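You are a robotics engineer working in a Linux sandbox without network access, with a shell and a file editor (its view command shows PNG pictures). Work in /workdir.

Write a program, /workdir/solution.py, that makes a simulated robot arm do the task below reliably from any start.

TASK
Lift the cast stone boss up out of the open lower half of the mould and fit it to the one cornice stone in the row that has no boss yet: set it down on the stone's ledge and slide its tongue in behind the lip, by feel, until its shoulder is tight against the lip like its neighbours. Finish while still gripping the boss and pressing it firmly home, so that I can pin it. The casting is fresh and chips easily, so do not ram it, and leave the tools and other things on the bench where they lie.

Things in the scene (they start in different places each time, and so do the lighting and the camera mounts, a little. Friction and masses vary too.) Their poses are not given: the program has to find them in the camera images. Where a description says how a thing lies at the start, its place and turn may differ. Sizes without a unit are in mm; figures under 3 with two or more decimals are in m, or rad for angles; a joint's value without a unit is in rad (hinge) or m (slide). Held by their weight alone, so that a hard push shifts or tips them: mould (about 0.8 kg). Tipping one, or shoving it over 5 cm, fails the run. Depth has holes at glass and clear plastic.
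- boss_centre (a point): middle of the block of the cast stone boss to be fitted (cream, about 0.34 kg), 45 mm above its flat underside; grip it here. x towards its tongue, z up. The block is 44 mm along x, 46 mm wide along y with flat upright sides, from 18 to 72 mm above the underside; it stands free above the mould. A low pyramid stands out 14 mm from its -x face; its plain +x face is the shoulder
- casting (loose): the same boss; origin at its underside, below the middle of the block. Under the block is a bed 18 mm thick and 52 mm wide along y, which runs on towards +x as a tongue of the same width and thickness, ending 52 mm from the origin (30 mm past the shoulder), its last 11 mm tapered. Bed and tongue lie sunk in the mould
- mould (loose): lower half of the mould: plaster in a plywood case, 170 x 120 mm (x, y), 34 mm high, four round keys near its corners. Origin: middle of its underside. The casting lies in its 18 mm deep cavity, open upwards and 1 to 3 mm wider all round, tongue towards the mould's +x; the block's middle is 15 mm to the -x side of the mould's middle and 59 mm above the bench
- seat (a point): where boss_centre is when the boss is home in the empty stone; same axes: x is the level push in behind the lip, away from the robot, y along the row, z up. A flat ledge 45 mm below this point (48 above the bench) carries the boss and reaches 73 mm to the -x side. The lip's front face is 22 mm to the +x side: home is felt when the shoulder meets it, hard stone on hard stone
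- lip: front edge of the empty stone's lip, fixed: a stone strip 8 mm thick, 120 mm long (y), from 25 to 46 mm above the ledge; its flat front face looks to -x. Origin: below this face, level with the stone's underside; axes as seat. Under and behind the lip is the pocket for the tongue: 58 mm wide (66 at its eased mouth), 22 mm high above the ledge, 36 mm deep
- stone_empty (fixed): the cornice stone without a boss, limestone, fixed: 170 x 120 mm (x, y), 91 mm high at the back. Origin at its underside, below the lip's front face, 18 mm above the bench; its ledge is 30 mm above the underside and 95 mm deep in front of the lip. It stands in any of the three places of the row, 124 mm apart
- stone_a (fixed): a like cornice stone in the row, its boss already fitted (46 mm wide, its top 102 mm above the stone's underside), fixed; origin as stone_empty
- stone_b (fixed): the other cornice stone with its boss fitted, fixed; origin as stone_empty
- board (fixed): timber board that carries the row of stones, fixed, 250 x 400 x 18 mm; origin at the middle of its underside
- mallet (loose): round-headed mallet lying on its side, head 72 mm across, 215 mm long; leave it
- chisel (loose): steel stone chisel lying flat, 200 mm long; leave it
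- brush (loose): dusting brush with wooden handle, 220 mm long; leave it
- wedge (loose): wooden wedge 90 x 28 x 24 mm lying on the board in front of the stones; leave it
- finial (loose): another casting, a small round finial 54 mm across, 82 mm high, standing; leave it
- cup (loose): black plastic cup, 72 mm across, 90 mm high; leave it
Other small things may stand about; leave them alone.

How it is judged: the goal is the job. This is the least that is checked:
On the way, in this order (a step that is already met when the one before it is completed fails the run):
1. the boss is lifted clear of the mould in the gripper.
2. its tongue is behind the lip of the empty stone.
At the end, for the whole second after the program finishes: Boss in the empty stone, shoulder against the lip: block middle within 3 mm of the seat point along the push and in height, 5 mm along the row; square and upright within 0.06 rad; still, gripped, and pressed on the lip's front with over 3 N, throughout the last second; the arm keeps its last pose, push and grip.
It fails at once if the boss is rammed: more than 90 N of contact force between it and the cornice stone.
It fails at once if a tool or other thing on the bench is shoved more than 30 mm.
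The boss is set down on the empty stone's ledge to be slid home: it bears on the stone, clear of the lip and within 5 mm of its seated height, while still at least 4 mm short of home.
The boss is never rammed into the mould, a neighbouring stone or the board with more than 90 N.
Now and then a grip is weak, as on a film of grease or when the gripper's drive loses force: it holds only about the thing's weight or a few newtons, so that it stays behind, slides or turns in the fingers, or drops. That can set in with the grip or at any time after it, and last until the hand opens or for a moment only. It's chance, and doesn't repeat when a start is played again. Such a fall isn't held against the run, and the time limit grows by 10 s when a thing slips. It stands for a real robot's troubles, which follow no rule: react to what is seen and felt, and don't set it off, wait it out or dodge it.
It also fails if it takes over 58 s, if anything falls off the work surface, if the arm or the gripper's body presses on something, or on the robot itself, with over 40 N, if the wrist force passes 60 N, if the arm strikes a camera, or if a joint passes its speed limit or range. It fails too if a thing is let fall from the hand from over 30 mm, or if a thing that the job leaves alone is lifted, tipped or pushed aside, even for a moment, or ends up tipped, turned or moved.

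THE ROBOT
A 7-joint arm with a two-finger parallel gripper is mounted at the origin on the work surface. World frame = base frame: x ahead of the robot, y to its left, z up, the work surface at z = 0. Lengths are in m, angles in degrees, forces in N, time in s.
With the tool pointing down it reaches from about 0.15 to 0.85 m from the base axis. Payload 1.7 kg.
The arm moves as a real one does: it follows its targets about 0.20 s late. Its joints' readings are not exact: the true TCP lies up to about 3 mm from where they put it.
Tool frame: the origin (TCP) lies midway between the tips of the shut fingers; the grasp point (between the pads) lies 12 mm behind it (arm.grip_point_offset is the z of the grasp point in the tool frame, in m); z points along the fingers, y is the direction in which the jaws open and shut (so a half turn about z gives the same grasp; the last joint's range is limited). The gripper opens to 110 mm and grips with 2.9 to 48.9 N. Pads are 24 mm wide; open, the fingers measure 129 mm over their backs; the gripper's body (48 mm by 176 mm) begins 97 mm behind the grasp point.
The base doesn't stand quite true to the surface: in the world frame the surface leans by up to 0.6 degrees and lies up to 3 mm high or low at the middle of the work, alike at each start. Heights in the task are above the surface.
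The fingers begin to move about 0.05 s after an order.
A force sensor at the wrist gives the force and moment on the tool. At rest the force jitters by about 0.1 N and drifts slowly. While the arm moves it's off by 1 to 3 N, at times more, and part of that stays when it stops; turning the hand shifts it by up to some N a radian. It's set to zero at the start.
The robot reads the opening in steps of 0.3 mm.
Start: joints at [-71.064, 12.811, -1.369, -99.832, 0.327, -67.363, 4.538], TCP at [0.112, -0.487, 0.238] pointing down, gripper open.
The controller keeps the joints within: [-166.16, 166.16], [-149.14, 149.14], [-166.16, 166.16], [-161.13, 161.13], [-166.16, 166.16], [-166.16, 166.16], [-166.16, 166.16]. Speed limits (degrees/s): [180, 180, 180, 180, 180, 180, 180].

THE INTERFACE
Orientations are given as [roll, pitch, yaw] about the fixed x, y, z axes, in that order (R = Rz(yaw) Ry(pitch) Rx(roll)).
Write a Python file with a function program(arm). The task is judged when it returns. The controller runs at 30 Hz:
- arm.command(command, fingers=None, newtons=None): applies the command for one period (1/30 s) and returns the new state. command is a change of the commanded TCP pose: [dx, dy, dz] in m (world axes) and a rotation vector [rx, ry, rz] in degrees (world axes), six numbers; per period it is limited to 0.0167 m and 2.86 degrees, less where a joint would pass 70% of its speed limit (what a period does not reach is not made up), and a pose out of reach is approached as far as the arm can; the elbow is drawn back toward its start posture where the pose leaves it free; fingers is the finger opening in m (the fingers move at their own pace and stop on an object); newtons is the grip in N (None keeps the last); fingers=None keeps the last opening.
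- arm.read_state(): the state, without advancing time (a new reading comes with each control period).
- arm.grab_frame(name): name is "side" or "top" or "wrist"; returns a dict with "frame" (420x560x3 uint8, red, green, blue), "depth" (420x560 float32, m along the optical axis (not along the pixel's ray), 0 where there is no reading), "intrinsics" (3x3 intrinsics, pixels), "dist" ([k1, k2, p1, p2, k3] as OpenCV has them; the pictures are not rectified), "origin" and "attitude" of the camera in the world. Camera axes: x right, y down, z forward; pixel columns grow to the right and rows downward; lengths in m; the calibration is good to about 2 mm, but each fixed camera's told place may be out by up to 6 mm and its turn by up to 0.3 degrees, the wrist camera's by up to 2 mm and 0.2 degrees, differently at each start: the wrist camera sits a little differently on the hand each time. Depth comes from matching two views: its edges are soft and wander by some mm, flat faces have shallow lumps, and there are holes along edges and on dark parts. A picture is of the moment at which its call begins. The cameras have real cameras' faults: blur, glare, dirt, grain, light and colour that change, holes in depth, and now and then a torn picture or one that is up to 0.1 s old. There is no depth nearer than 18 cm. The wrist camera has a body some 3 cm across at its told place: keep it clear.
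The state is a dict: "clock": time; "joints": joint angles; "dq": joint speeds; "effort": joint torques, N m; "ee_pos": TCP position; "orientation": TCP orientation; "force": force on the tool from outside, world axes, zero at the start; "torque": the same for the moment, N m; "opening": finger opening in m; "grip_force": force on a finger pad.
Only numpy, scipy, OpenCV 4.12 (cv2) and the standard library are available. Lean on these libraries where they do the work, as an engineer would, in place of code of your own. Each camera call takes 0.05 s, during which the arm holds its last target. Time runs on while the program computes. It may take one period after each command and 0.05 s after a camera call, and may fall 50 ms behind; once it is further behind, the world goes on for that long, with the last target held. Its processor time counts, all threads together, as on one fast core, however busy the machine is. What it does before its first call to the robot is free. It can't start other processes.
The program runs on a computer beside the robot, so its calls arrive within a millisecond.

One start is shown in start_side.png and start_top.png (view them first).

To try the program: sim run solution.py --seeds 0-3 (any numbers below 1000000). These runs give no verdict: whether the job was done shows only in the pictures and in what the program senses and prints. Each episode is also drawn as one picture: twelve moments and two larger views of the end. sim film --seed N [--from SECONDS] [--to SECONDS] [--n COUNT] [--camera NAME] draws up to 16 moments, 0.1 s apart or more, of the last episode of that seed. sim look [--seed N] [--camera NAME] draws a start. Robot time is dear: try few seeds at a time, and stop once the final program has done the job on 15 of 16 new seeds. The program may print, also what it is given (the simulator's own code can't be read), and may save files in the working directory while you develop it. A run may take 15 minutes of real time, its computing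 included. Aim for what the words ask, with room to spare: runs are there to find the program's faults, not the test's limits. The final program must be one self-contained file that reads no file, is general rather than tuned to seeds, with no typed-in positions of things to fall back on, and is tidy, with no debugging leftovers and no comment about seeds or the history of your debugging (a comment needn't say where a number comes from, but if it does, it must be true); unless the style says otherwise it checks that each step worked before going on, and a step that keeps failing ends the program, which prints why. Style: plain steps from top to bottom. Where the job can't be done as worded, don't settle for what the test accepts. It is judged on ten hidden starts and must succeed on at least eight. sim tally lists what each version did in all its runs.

View /workdir/start_side.png

View /workdir/start_top.png

```bash
cd /workdir; ls -la; sim --help; nproc; python3 -c "import matplotlib; print('mpl')"; python3 -V
```

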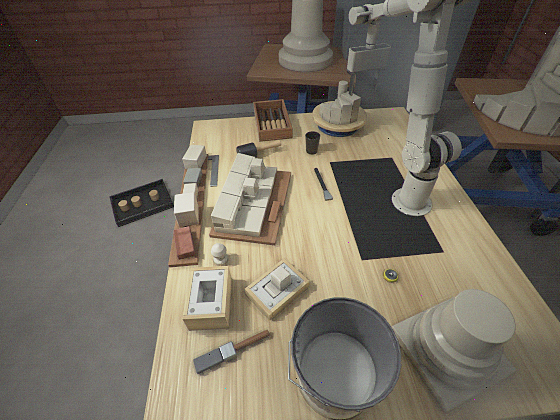

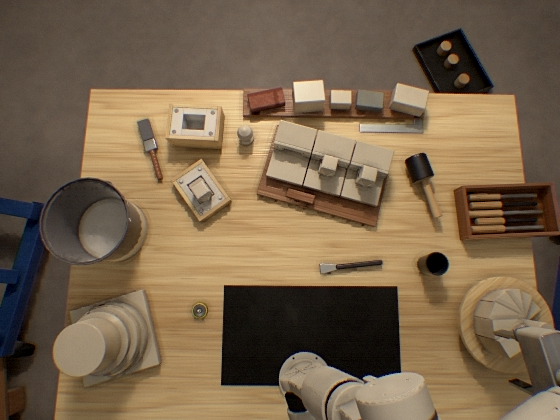

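```text
total 816
drwxr-xr-x  3 agent agent   4096 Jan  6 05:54 .
drwxr-xr-x 23 root  root    4096 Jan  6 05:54 ..
drwxr-xr-x  2 agent agent   4096 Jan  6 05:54 pics
-rw-r--r--  1 agent agent 472874 Jan  1  1970 start_side.png
-rw-r--r--  1 agent agent 346267 Jan  1  1970 start_top.png
usage: sim [-h] {run,look,film,tally} ...

positional arguments:
  {run,look,film,tally}

options:
  -h, --help            show this help message and exit
4
Python 3.13.15
Traceback (most recent call last):
  File "<string>", line 1, in <module>
    import matplotlib; print('mpl')
    ^^^^^^^^^^^^^^^^^
ModuleNotFoundError: No module named 'matplotlib'
```

```bash
cd /workdir; for c in run look film tally; do sim $c --help; done; for s in 1 2 3 4 5 6; do sim look --seed $s --camera top; done; ls pics
```

```text
usage: sim run [-h] [--seeds SEEDS] [--film] program

positional arguments:
  program

options:
  -h, --help     show this help message and exit
  --seeds SEEDS
  --film
usage: sim look [-h] [--seed SEED] [--camera CAMERA]

options:
  -h, --help       show this help message and exit
  --seed SEED
  --camera CAMERA
usage: sim film [-h] [--seed SEED] [--from START] [--to STOP] [--n N]
                [--camera CAMERA]

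options:
  -h, --help       show this help message and exit
  --seed SEED
  --from START
  --to STOP
  --n N
  --camera CAMERA
usage: sim tally [-h] [program]

positional arguments:
  program

options:
  -h, --help  show this help message and exit
picture: /workdir/pics/look_1.png
picture: /workdir/pics/look_2.png
picture: /workdir/pics/look_3.png
picture: /workdir/pics/look_4.png
picture: /workdir/pics/look_5.png
picture: /workdir/pics/look_6.png
look_1.png
look_2.png
look_3.png
look_4.png
look_5.png
look_6.png
```

```bash
cd /workdir; python3 -c "
import cv2,numpy as np
im=[cv2.imread(f'pics/look_{i}.png') for i in range(1,7)]
print(im[0].shape)
cv2.imwrite('pics/m.png',np.vstack([np.hstack(im[:3]),np.hstack(im[3:])]))"
```

View /workdir/pics/m.png

```text
(420, 560, 3)
```

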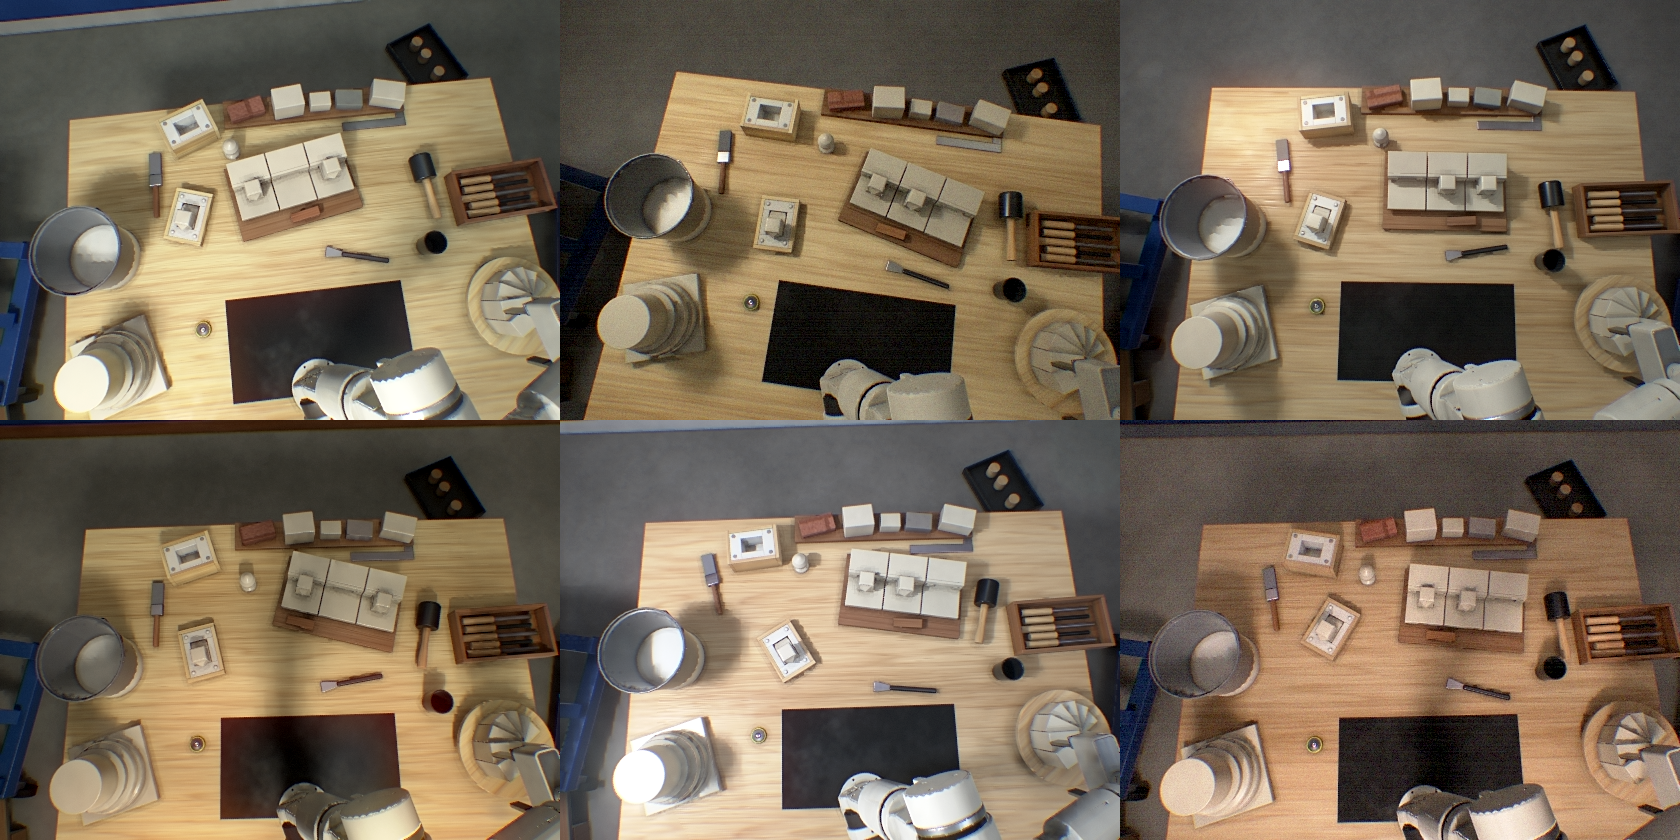

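```bash
cd /workdir; mkdir -p dev data; cat > dev/grab.py <<'E'
import numpy as np, pickle, time
def program(arm):
    d={'s':arm.read_state()}
    for n in ('top','side','wrist'):
        d[n]=[arm.grab_frame(n) for _ in range(3)]
    print(d['s'], arm.grip_point_offset)
    for n in ('top','side','wrist'):
        f=d[n][0]; print(n,{k:v for k,v in f.items() if k not in('frame','depth')})
    pickle.dump(d,open('data/start_%d.pkl'%(time.time()*1000%1e9),'wb'))
E
sim run dev/grab.py --seeds 1-4; ls data pics
```

```text
seed 1: ran (1.75 s)
  peaks (forces smoothed over 0.04 s; joint_speed as a share of its limit): {'wrist_N': 0.03, 'joint_speed': 0.0}
  printed:
    {'clock': 0.0, 'joints': array([-71.06340325,  12.85023907,  -1.36620441, -99.86640474,
             0.3330084 , -67.36576043,   4.53734822]), 'dq': array([-0.13334428, -0.00791859,  0.16631049,  0.08393698,  0.09647652,
            0.15460797,  0.05223537]), 'effort': array([-1.56473707e-01, -1.84133749e+01, -8.22410794e-01,  1.04386446e+01,
           -4.71367574e-01,  3.07230699e-02,  1.01831472e-02]), 'ee_pos': array([ 0.11188227, -0.48698107,  0.23789129]), 'orientation': array([ 1.79997139e+02,  7.85552437e-02, -7.70613307e+01]), 'force': array([0., 0., 0.]), 'torque': array([ 0.00486911, -0.01114029,  0.00329597]), 'grip_force': 0.0, 'opening': 0.11043999999999998} -0.0115
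    top {'intrinsics': array([[378.09916667,   0.        , 283.57166667],
           [  0.        , 377.62083333, 209.75083333],
           [  0.        ,   0.        ,   1.        ]]), 'dist': array([-0.0562 ,  0.06441,  0.0006 ,  0.00081, -0.02084]), 'origin': array([0.25491959, 0.0766552 , 1.19153554]), 'attitude': array([-166.48825502,    0.18563654,  -96.40054074])}
    side {'intrinsics': array([[320.4075 ,   0.     , 281.24125],
           [  0.     , 320.45125, 205.6675 ],
           [  0.     ,   0.     ,   1.     ]]), 'dist': array([-0.03299,  0.0374 ,  0.00034, -0.00014, -0.01302]), 'origin': array([0.59440793, 0.83551383, 0.93236772]), 'attitude': array([-137.03444663,    0.55699266,  172.7151233 ])}
    wrist {'intrinsics': array([[378.91875,   0.     , 277.53125],
           [  0.     , 378.41125, 210.34875],
           [  0.     ,   0.     ,   1.     ]]), 'dist': array([-0.05217,  0.05894,  0.00016,  0.00083, -0.01939]), 'origin': array([ 0.14549248, -0.56287472,  0.41627648]), 'attitude': array([ 1.64529670e+02,  5.23846474e-03, -1.67016263e+02])}
seed 2: ran (1.75 s)
  peaks (forces smoothed over 0.04 s; joint_speed as a share of its limit): {'wrist_N': 0.03, 'joint_speed': 0.0}
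  printed:
    {'clock': 0.0, 'joints': array([-71.06185551,  12.85027843,  -1.36546485, -99.86536738,
             0.33175735, -67.36483792,   4.53811454]), 'dq': array([ 0.10343151,  0.05603655,  0.08930365, -0.17159168,  0.07668882,
            0.07281887,  0.00268614]), 'effort': array([-1.58189153e-01, -1.84237046e+01, -8.39230568e-01,  1.04251254e+01,
           -4.78309250e-01,  2.71645848e-02, -1.81346919e-03]), 'ee_pos': array([ 0.11190002, -0.48699329,  0.23789856]), 'orientation': array([ 1.79996305e+02,  7.65666800e-02, -7.70593409e+01]), 'force': array([0., 0., 0.]), 'torque': array([ 0.00122627,  0.00639752, -0.00348433]), 'grip_force': 0.0, 'opening': 0.11043999999999998} -0.0115
    top {'intrinsics': array([[378.09916667,   0.        , 283.57166667],
           [  0.        , 377.62083333, 209.75083333],
           [  0.        ,   0.        ,   1.        ]]), 'dist': array([-0.0562 ,  0.06441,  0.0006 ,  0.00081, -0.02084]), 'origin': array([0.25272807, 0.04799535, 1.19273536]), 'attitude': array([-1.66716116e+02,  8.82777642e-03, -8.21467730e+01])}
    side {'intrinsics': array([[320.4075 ,   0.     , 281.24125],
           [  0.     , 320.45125, 205.6675 ],
           [  0.     ,   0.     ,   1.     ]]), 'dist': array([-0.03299,  0.0374 ,  0.00034, -0.00014, -0.01302]), 'origin': array([0.57933816, 0.84641611, 0.94037209]), 'attitude': array([-1.37272039e+02, -1.46137475e-01,  1.75622168e+02])}
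    wrist {'intrinsics': array([[378.91875,   0.     , 277.53125],
           [  0.     , 378.41125, 210.34875],
           [  0.     ,   0.     ,   1.     ]]), 'dist': array([-0.05217,  0.05894,  0.00016,  0.00083, -0.01939]), 'origin': array([ 0.14549766, -0.56287288,  0.41627497]), 'attitude': array([ 1.64529670e+02,  5.23846474e-03, -1.67016263e+02])}
seed 3: ran (1.75 s)
  peaks (forces smoothed over 0.04 s; joint_speed as a share of its limit): {'wrist_N': 0.03, 'joint_speed': 0.0}
  printed:
    {'clock': 0.0, 'joints': array([-71.06297076,  12.85007153,  -1.36661335, -99.86549806,
             0.33455602, -67.36636632,   4.53847714]), 'dq': array([ 0.01976056,  0.08767236, -0.03839014, -0.13427033, -0.00097017,
           -0.06459496, -0.01821735]), 'effort': array([-1.46763558e-01, -1.84188988e+01, -8.33355055e-01,  1.04148478e+01,
           -4.78601830e-01,  3.36966036e-02,  1.25318745e-02]), 'ee_pos': array([ 0.11189138, -0.48698181,  0.23789805]), 'orientation': array([ 1.79998514e+02,  7.81923922e-02, -7.70630166e+01]), 'force': array([0., 0., 0.]), 'torque': array([-0.0032406 , -0.00450502, -0.00688896]), 'grip_force': 0.0, 'opening': 0.11043999999999998} -0.0115
    top {'intrinsics': array([[378.09916667,   0.        , 283.57166667],
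           [  0.        , 377.62083333, 209.75083333],
           [  0.        ,   0.        ,   1.        ]]), 'dist': array([-0.0562 ,  0.06441,  0.0006 ,  0.00081, -0.02084]), 'origin': array([0.28135088, 0.04444836, 1.22588779]), 'attitude': array([-169.2786786 ,    0.25844508,  -89.1546928 ])}
    side {'intrinsics': array([[320.4075 ,   0.     , 281.24125],
           [  0.     , 320.45125, 205.6675 ],
           [  0.     ,   0.     ,   1.     ]]), 'dist': array([-0.03299,  0.0374 ,  0.00034, -0.00014, -0.01302]), 'origin': array([0.59537262, 0.84858944, 0.92936209]), 'attitude': array([-1.37970383e+02,  7.08205248e-02,  1.73555901e+02])}
    wrist {'intrinsics': array([[378.91875,   0.     , 277.53125],
           [  0.     , 378.41125, 210.34875],
           [  0.     ,   0.     ,   1.     ]]), 'dist': array([-0.05217,  0.05894,  0.00016,  0.00083, -0.01939]), 'origin': array([ 0.14549438, -0.56287405,  0.41627645]), 'attitude': array([ 1.64529670e+02,  5.23846474e-03, -1.67016263e+02])}
seed 4: ran (1.75 s)
  peaks (forces smoothed over 0.04 s; joint_speed as a share of its limit): {'wrist_N': 0.03, 'joint_speed': 0.0}
  printed:
    {'clock': 0.0, 'joints': array([-71.06313226,  12.85028748,  -1.36578956, -99.86457604,
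             0.33324826, -67.3664447 ,   4.53598183]), 'dq': array([-0.04283613, -0.07224366, -0.08034643, -0.01692867,  0.06050724,
            0.00082675, -0.01863296]), 'effort': array([-1.54150512e-01, -1.84328124e+01, -8.37467578e-01,  1.04271892e+01,
           -4.83721347e-01,  4.19800535e-02, -4.53971370e-03]), 'ee_pos': array([ 0.11189302, -0.48699096,  0.23790301]), 'orientation': array([ 1.79997543e+02,  7.74901148e-02, -7.70593712e+01]), 'force': array([0., 0., 0.]), 'torque': array([ 0.01279567, -0.00919039,  0.01374109]), 'grip_force': 0.0, 'opening': 0.11043999999999998} -0.0115
    top {'intrinsics': array([[378.09916667,   0.        , 283.57166667],
           [  0.        , 377.62083333, 209.75083333],
           [  0.        ,   0.        ,   1.        ]]), 'dist': array([-0.0562 ,  0.06441,  0.0006 ,  0.00081, -0.02084]), 'origin': array([0.27140539, 0.04745675, 1.21543439]), 'attitude': array([-166.90357145,    0.44249402,  -91.70012096])}
    side {'intrinsics': array([[320.4075 ,   0.     , 281.24125],
           [  0.     , 320.45125, 205.6675 ],
           [  0.     ,   0.     ,   1.     ]]), 'dist': array([-0.03299,  0.0374 ,  0.00034, -0.00014, -0.01302]), 'origin': array([0.57096212, 0.84699779, 0.93028322]), 'attitude': array([-137.52294323,    1.00081628,  176.20569669])}
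    wrist {'intrinsics': array([[378.91875,   0.     , 277.53125],
           [  0.     , 378.41125, 210.34875],
           [  0.     ,   0.     ,   1.     ]]), 'dist': array([-0.05217,  0.05894,  0.00016,  0.00083, -0.01939]), 'origin': array([ 0.14549056, -0.5628754 ,  0.41627682]), 'attitude': array([ 1.64529670e+02,  5.23846474e-03, -1.67016263e+02])}
4 run
data:
start_214974543.pkl
start_214975237.pkl
start_214975452.pkl
start_214975677.pkl

pics:
look_1.png
look_2.png
look_3.png
look_4.png
look_5.png
look_6.png
m.png
```

```bash
cd /workdir; cat > dev/util.py <<'E'
import numpy as np, cv2, pickle, glob
from scipy.spatial.transform import Rotation as Rot
def cloud(f):
    h,w=f['depth'].shape
    uv=np.stack(np.meshgrid(np.arange(w),np.arange(h)),-1).reshape(-1,1,2).astype(np.float32)
    n=cv2.undistortPoints(uv,f['intrinsics'],f['dist']).reshape(h,w,2)
    d=f['depth']
    P=np.dstack([n*d[...,None],d])
    R=Rot.from_euler('xyz',f['attitude'],degrees=True).as_matrix()
    W=P@R.T+f['origin']; W[d<=0]=np.nan
    return W
def col(z,lo,hi):
    c=cv2.applyColorMap((np.clip((np.nan_to_num(z)-lo)/(hi-lo),0,1)*255).astype(np.uint8),cv2.COLORMAP_TURBO); c[np.isnan(z)]=0; return c
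E
cat > dev/v1.py <<'E'
from util import *
fs=sorted(glob.glob('data/start*'))
d=pickle.load(open(fs[0],'rb'))
W=cloud(d['top'][0])
a=cv2.resize(col(W[...,2],-.01,.14)[60:300,120:460],None,fx=3,fy=3,interpolation=0)
b=np.hstack([d['wrist'][0]['frame'][...,::-1],col(cloud(d['wrist'][0])[...,2],-.01,.3)])
cv2.imwrite('pics/m.png',np.vstack([np.pad(a,((0,0),(0,100),(0,0))),b]))
s=d['s'];R=Rot.from_euler('xyz',s['orientation'],degrees=True);f=d['wrist'][0]
print(R.inv().apply(f['origin']-s['ee_pos']),(R.inv()*Rot.from_euler('xyz',f['attitude'],degrees=True)).as_matrix())
E
python3 dev/v1.py
```

View /workdir/pics/m.png

```text
[ 0.08123792 -0.01574023 -0.17848614] [[ 7.51978443e-04 -9.64124015e-01 -2.65451158e-01]
 [ 9.99999705e-01  7.66123582e-04  5.02543563e-05]
 [ 1.54916960e-04 -2.65451118e-01  9.64124307e-01]]
```

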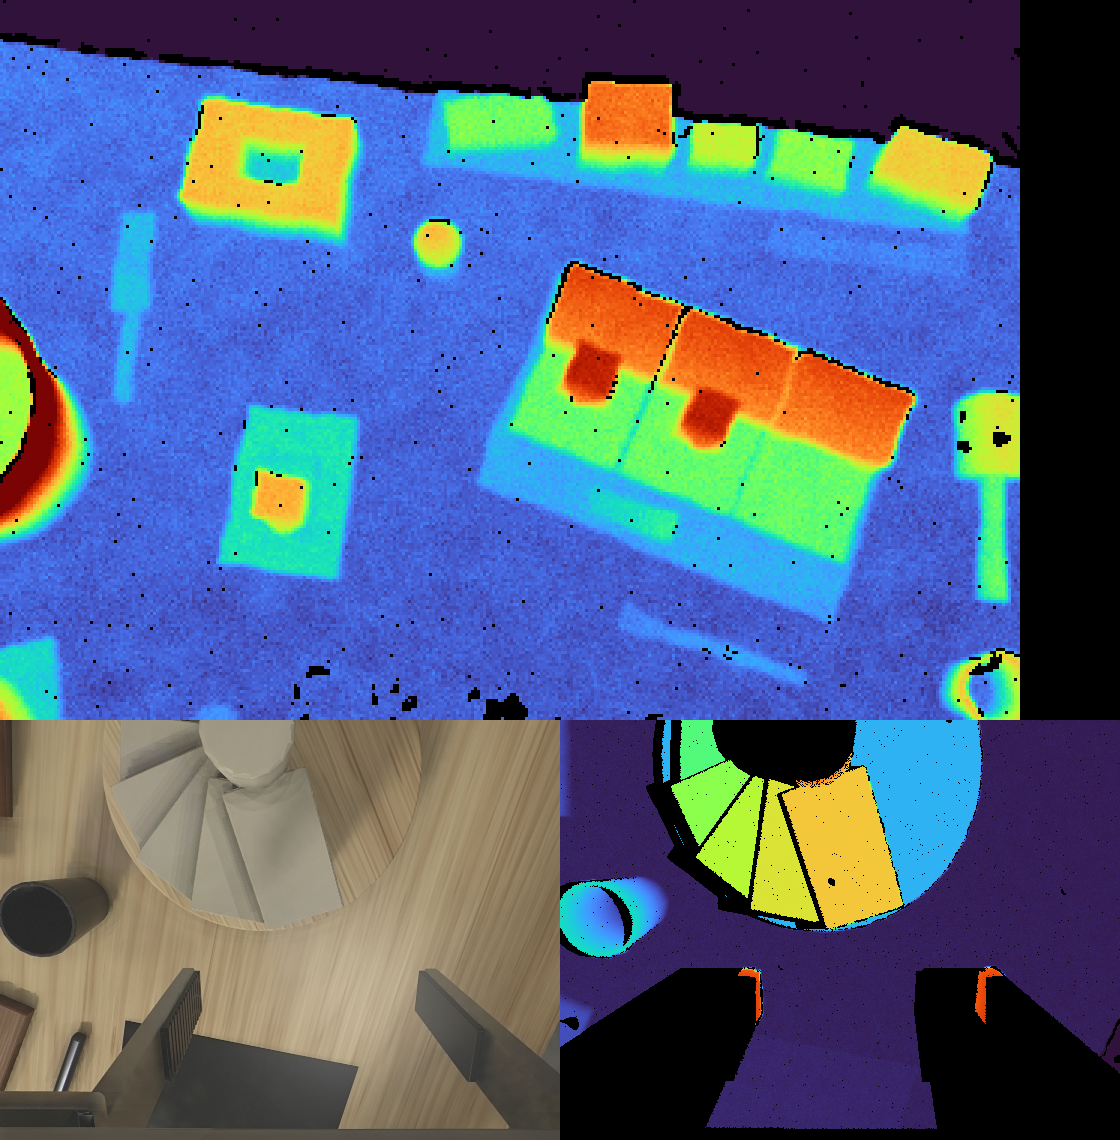

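```bash
cd /workdir; cat > dev/coarse.py <<'E'
from util import *
import time
CELL=.004; X0,Y0=0.1,-0.6; NX,NY=200,300
def level(P):
    P=P[(P[:,0]>.15)&(P[:,0]<.75)&(abs(P[:,1])<.5)][::7]
    c=np.zeros(3); A=np.c_[P[:,:2],np.ones(len(P))]
    for t in (.02,.008,.004):
        m=abs(P[:,2]-A@c)<t; c=np.linalg.lstsq(A[m],P[m,2],rcond=None)[0]
    return c
def hmap(P):
    i=((P[:,:2]-[X0,Y0])/CELL).round().astype(int)
    m=(i>=0).all(1)&(i[:,0]<NX)&(i[:,1]<NY)&(P[:,2]>-.02)
    H=np.full((NX,NY),-1,np.float32); np.maximum.at(H,tuple(i[m].T),P[m,2].astype(np.float32)); return H
def match(H,boxes,yaws,r):
    n=int(r/CELL); g=np.mgrid[-n:n+1,-n:n+1]*CELL
    V=(H>-1).astype(np.float32); Hc=np.clip(H,0,.15)*V
    best=(9,)
    for a in yaws:
        c,s=np.cos(a),np.sin(a); x=c*g[0]+s*g[1]; y=-s*g[0]+c*g[1]
        T=np.zeros(x.shape,np.float32); M=T.copy()
        for x0,x1,y0,y1,h,w in boxes:
            m=(x>=x0)&(x<=x1)&(y>=y0)&(y<=y1); T[m]=h; M[m]=w
        F=lambda A,K:cv2.filter2D(A,-1,K,borderType=cv2.BORDER_CONSTANT)
        N=F(V,M); E=F(Hc*Hc,M)-2*F(Hc,M*T)+F(V,M*T*T)
        E=np.where(N>.6*M.sum(),E/np.maximum(N,1),9)
        k=np.unravel_index(E.argmin(),E.shape)
        if E[k]<best[0]: best=(E[k],X0+k[0]*CELL,Y0+k[1]*CELL,a)
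    return np.sqrt(best[0]),np.array(best[1:])
MOULD=[(-.085,.115,-.075,.075,0,1),(-.07,.1,-.06,.06,.034,1),(-.022,.022,-.023,.023,.086,2),(-.03,-.022,-.012,.012,.066,1)]
ROW=[(-.12,.09,-.2,.2,.018,1),(-.095,0,-.184,.184,.048,1),(0,.075,-.184,.184,.103,1)]
def coarse(f):
    P=cloud(f).reshape(-1,3); P=P[np.isfinite(P[:,0])]
    c=level(P); P[:,2]-=P[:,:2]@c[:2]+c[2]
    H=hmap(P)
    em,m=match(H,MOULD,np.radians(np.arange(-180,180,8)),.14)
    er,r=match(H,ROW,np.radians(np.arange(-60,61,4)),.24)
    L=Rot.from_euler('z',-r[2]).apply(P-[r[0],r[1],0])
    hs=[np.median(L[(abs(L[:,0]+.024)<.012)&(abs(L[:,1]-y)<.012),2]) for y in(-.124,0,.124)]
    return c,em,m,er,r,hs
if __name__=='__main__':
  for fn in sorted(glob.glob('data/start*')):
    d=pickle.load(open(fn,'rb')); t=time.process_time(); print(coarse(d['top'][0]),time.process_time()-t)
E
python3 dev/coarse.py
```

```text
(array([0.00802432, 0.00223853, 0.0032341 ]), np.float32(0.008435274), array([0.436     , 0.288     , 0.06981317]), np.float32(0.02157168), array([ 0.596     , -0.128     , -0.27925268]), [np.float64(0.04639104392314497), np.float64(0.11995495170990915), np.float64(0.11936831121269503)]) 2.5933720000000005
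(array([ 0.00621374,  0.00246435, -0.00830145]), np.float32(0.008727724), array([0.468     , 0.312     , 0.20943951]), np.float32(0.021958267), array([ 0.672     , -0.148     , -0.27925268]), [np.float64(0.11916769573055794), np.float64(0.045963542729354843), np.float64(0.1204274154679662)]) 2.452854664
(array([ 0.00625869,  0.0055341 , -0.00288866]), np.float32(0.008697474), array([ 0.532     ,  0.356     , -0.34906585]), np.float32(0.021482067), array([0.636     , 0.016     , 0.20943951]), [np.float64(0.11921112355741961), np.float64(0.04604383897392216), np.float64(0.11889780369380795)]) 2.6727631170000006
(array([ 0.0048777 , -0.0037449 ,  0.00271297]), np.float32(0.008347673), array([ 0.46      ,  0.328     , -0.34906585]), np.float32(0.021039123), array([ 0.604, -0.08 ,  0.   ]), [np.float64(0.11885958337653618), np.float64(0.12087384737282895), np.float64(0.04680840580041164)]) 2.7876634659999997
```

```bash
cd /workdir; cat > dev/mv.py <<'E'
class Hand:
    def __init__(s,arm):
        s.arm=arm; s.s=arm.read_state(); s.p=s.s['ee_pos'].copy(); s.R=s.rot(); s.log=[]
    def rot(s): return Rot.from_euler('xyz',s.s['orientation'],degrees=True)
    def step(s,p=None,R=None,**k):
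        p=s.p if p is None else p; R=s.R if R is None else R
        s.s=s.arm.command(np.r_[p-s.p,(R*s.R.inv()).as_rotvec(degrees=True)],**k); s.p=np.array(p); s.R=R
        s.log.append(np.r_[s.s['clock'],s.p,s.s['ee_pos'],s.s['force'],s.s['torque'],s.s['opening'],s.s['grip_force']])
    def wait(s,t,**k):
        for _ in range(int(t*30)): s.step(**k)
    def move(s,p,R,v=.3,w=60):
        p0,R0=s.p.copy(),s.R; rv=(R*R0.inv()).as_rotvec()
        T=max(np.linalg.norm(p-p0)/v,np.degrees(np.linalg.norm(rv))/w,.2)*1.5
        n=int(T*30)+1
        for i in range(1,n+1):
            u=i/n; u=u*u*(3-2*u); s.step(p0+(p-p0)*u,Rot.from_rotvec(rv*u)*R0)
def down(yaw,pitch=0): return Rot.from_euler('xyz',[np.pi,pitch,yaw])
def at(pose,x,y,z): 
    c,s=np.cos(pose[2]),np.sin(pose[2]); return np.array([pose[0]+c*x-s*y,pose[1]+s*x+c*y,z])
E
cat > dev/body.py <<'E'
def program(arm):
    h=Hand(arm); d={'top':arm.grab_frame('top')}
    c,em,m,er,r,hs=coarse(d['top'])
    st=np.r_[at(r,0,.124*(np.argmin(hs)-1),0)[:2],r[2]]
    d.update(c=c,m=m,r=r,st=st,hs=hs)
    h.move(h.p+[0,0,.06],h.R)
    def view(n,p,R):
        h.move(p,R); h.wait(.6); d[n]=(h.s,[arm.grab_frame('wrist') for _ in range(2)])
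        print(n,h.s['clock'],(h.s['ee_pos']-h.p).round(4),h.s['force'].round(1),h.s['joints'].round())
    view('s0',at(st,-.09,0,.26),down(st[2],-.4))
    view('s1',at(st,-.06,0,.17),down(st[2],-.4))
    view('s2',at(st,-.07,0,.17),down(st[2]))
    h.move(h.p+[0,0,.03],h.R)
    view('m0',at(m,-.04,0,.19),down(m[2]))
    view('m1',at(m,-.03,0,.13),down(m[2]))
    pickle.dump(d,open('data/views_%d.pkl'%(time.time()*1000%1e9),'wb'))
E
(cat dev/util.py; sed -e '/^from util/d' -e '/__main__/,$d' dev/coarse.py; cat dev/mv.py dev/body.py) > dev/t1.py; sim run dev/t1.py --seeds 1-3; ls pics
```

```text
seed 1: ran (12.59 s, 0.47 s of it while the program computed)
  peaks (forces smoothed over 0.04 s; joint_speed as a share of its limit): {'wrist_N': 1.22, 'joint_speed': 0.37}
  printed:
    s0 4.725 [ 0.     -0.0006  0.0007] [-0.3  1.9  0.3] [ -12.    2.   14. -112.    5.  -43.  -13.]
    s1 5.925 [-0.0005 -0.0005  0.0008] [-0.5  2.2  0.2] [  -5.   12.    9. -115.    3.  -31.  -11.]
    s2 7.225 [ 0.     -0.0006  0.0009] [ 0.4  1.8 -0.1] [ -0.  22.   6. -97.  -3. -61.  -5.]
    m0 10.1583 [ 0.0003 -0.0008  0.0007] [0.6 1.  0.1] [ 37.  27.   5. -87.  -3. -67.  63.]
    m1 11.1917 [ 0.0009 -0.001   0.0013] [0.7 1.5 0.2] [ 37.  31.   4. -90.  -3. -60.  62.]
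seed 2: ran (12.34 s, 0.49 s of it while the program computed)
  peaks (forces smoothed over 0.04 s; joint_speed as a share of its limit): {'wrist_N': 1.21, 'joint_speed': 0.37}
  printed:
    s0 3.7417 [-0.0001 -0.0004  0.0006] [0.1 0.  0.2] [ -32.   -0.   10. -115.    3.  -43.   -8.]
    s1 4.9417 [-0.0007 -0.0002  0.0006] [0.  0.2 0.2] [ -27.   10.    6. -118.    2.  -30.   -7.]
    s2 6.2417 [-0.0001 -0.0006  0.0009] [ 0.1  0.3 -0.1] [ -24.   20.    5. -100.   -2.  -60.   -3.]
    m0 9.9083 [ 0.0001 -0.0006  0.0006] [-0.3  0.1  0. ] [  30.   12.   13. -108.   -3.  -60.   40.]
    m1 10.9417 [-0.0005 -0.0008  0.0007] [-0.2  0.1 -0.1] [  33.   17.    8. -110.   -3.  -53.   39.]
seed 3: ran (12.4 s, 0.48 s of it while the program computed)
  peaks (forces smoothed over 0.04 s; joint_speed as a share of its limit): {'wrist_N': 1.21, 'joint_speed': 0.37}
  printed:
    s0 4.8333 [-0.     -0.0004  0.0006] [-0.9  0.1 -0.5] [  -6.   -3.   19. -118.   -6.  -42.   16.]
    s1 6.0333 [-0.0002 -0.0005  0.001 ] [-0.6  0.1 -0.3] [   2.    8.   11. -121.  -13.  -29.   23.]
    s2 7.3333 [-0.     -0.0004  0.0008] [-0.7 -0.4 -0.4] [   2.   19.    9. -102.   -3.  -60.   12.]
    m0 9.9667 [ 0.0002 -0.0007  0.0006] [-0.3 -0.4 -0.6] [ 37.  18.   8. -99.  -3. -63.  66.]
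    m1 11.0 [ 0.0001 -0.0002  0.0011] [-0.1 -0.1 -0.4] [  39.   23.    5. -102.   -3.  -55.   65.]
seed 1 drawn, picture: /workdir/pics/film_7_1.png
seed 2 drawn, picture: /workdir/pics/film_7_2.png
seed 3 drawn, picture: /workdir/pics/film_7_3.png
3 run
film_7_1.png
film_7_2.png
film_7_3.png
look_1.png
look_2.png
look_3.png
look_4.png
look_5.png
look_6.png
m.png
```

```bash
cd /workdir; cat > dev/v2.py <<'E'
from util import *
import sys
d=pickle.load(open(sorted(glob.glob('data/views*'))[int(sys.argv[1])],'rb'))
rows=[]
for n in ('s0','s1','s2','m0','m1'):
    f=d[n][1][0]; rows.append(np.vstack([f['frame'][...,::-1],col(cloud(f)[...,2],-.01,.14)]))
cv2.imwrite('pics/m.png',np.vstack([np.hstack(rows[:3]),np.hstack(rows[3:]+[rows[0]*0])]))
E
python3 dev/v2.py 0
```

View /workdir/pics/m.png

View /workdir/pics/film_7_1.png

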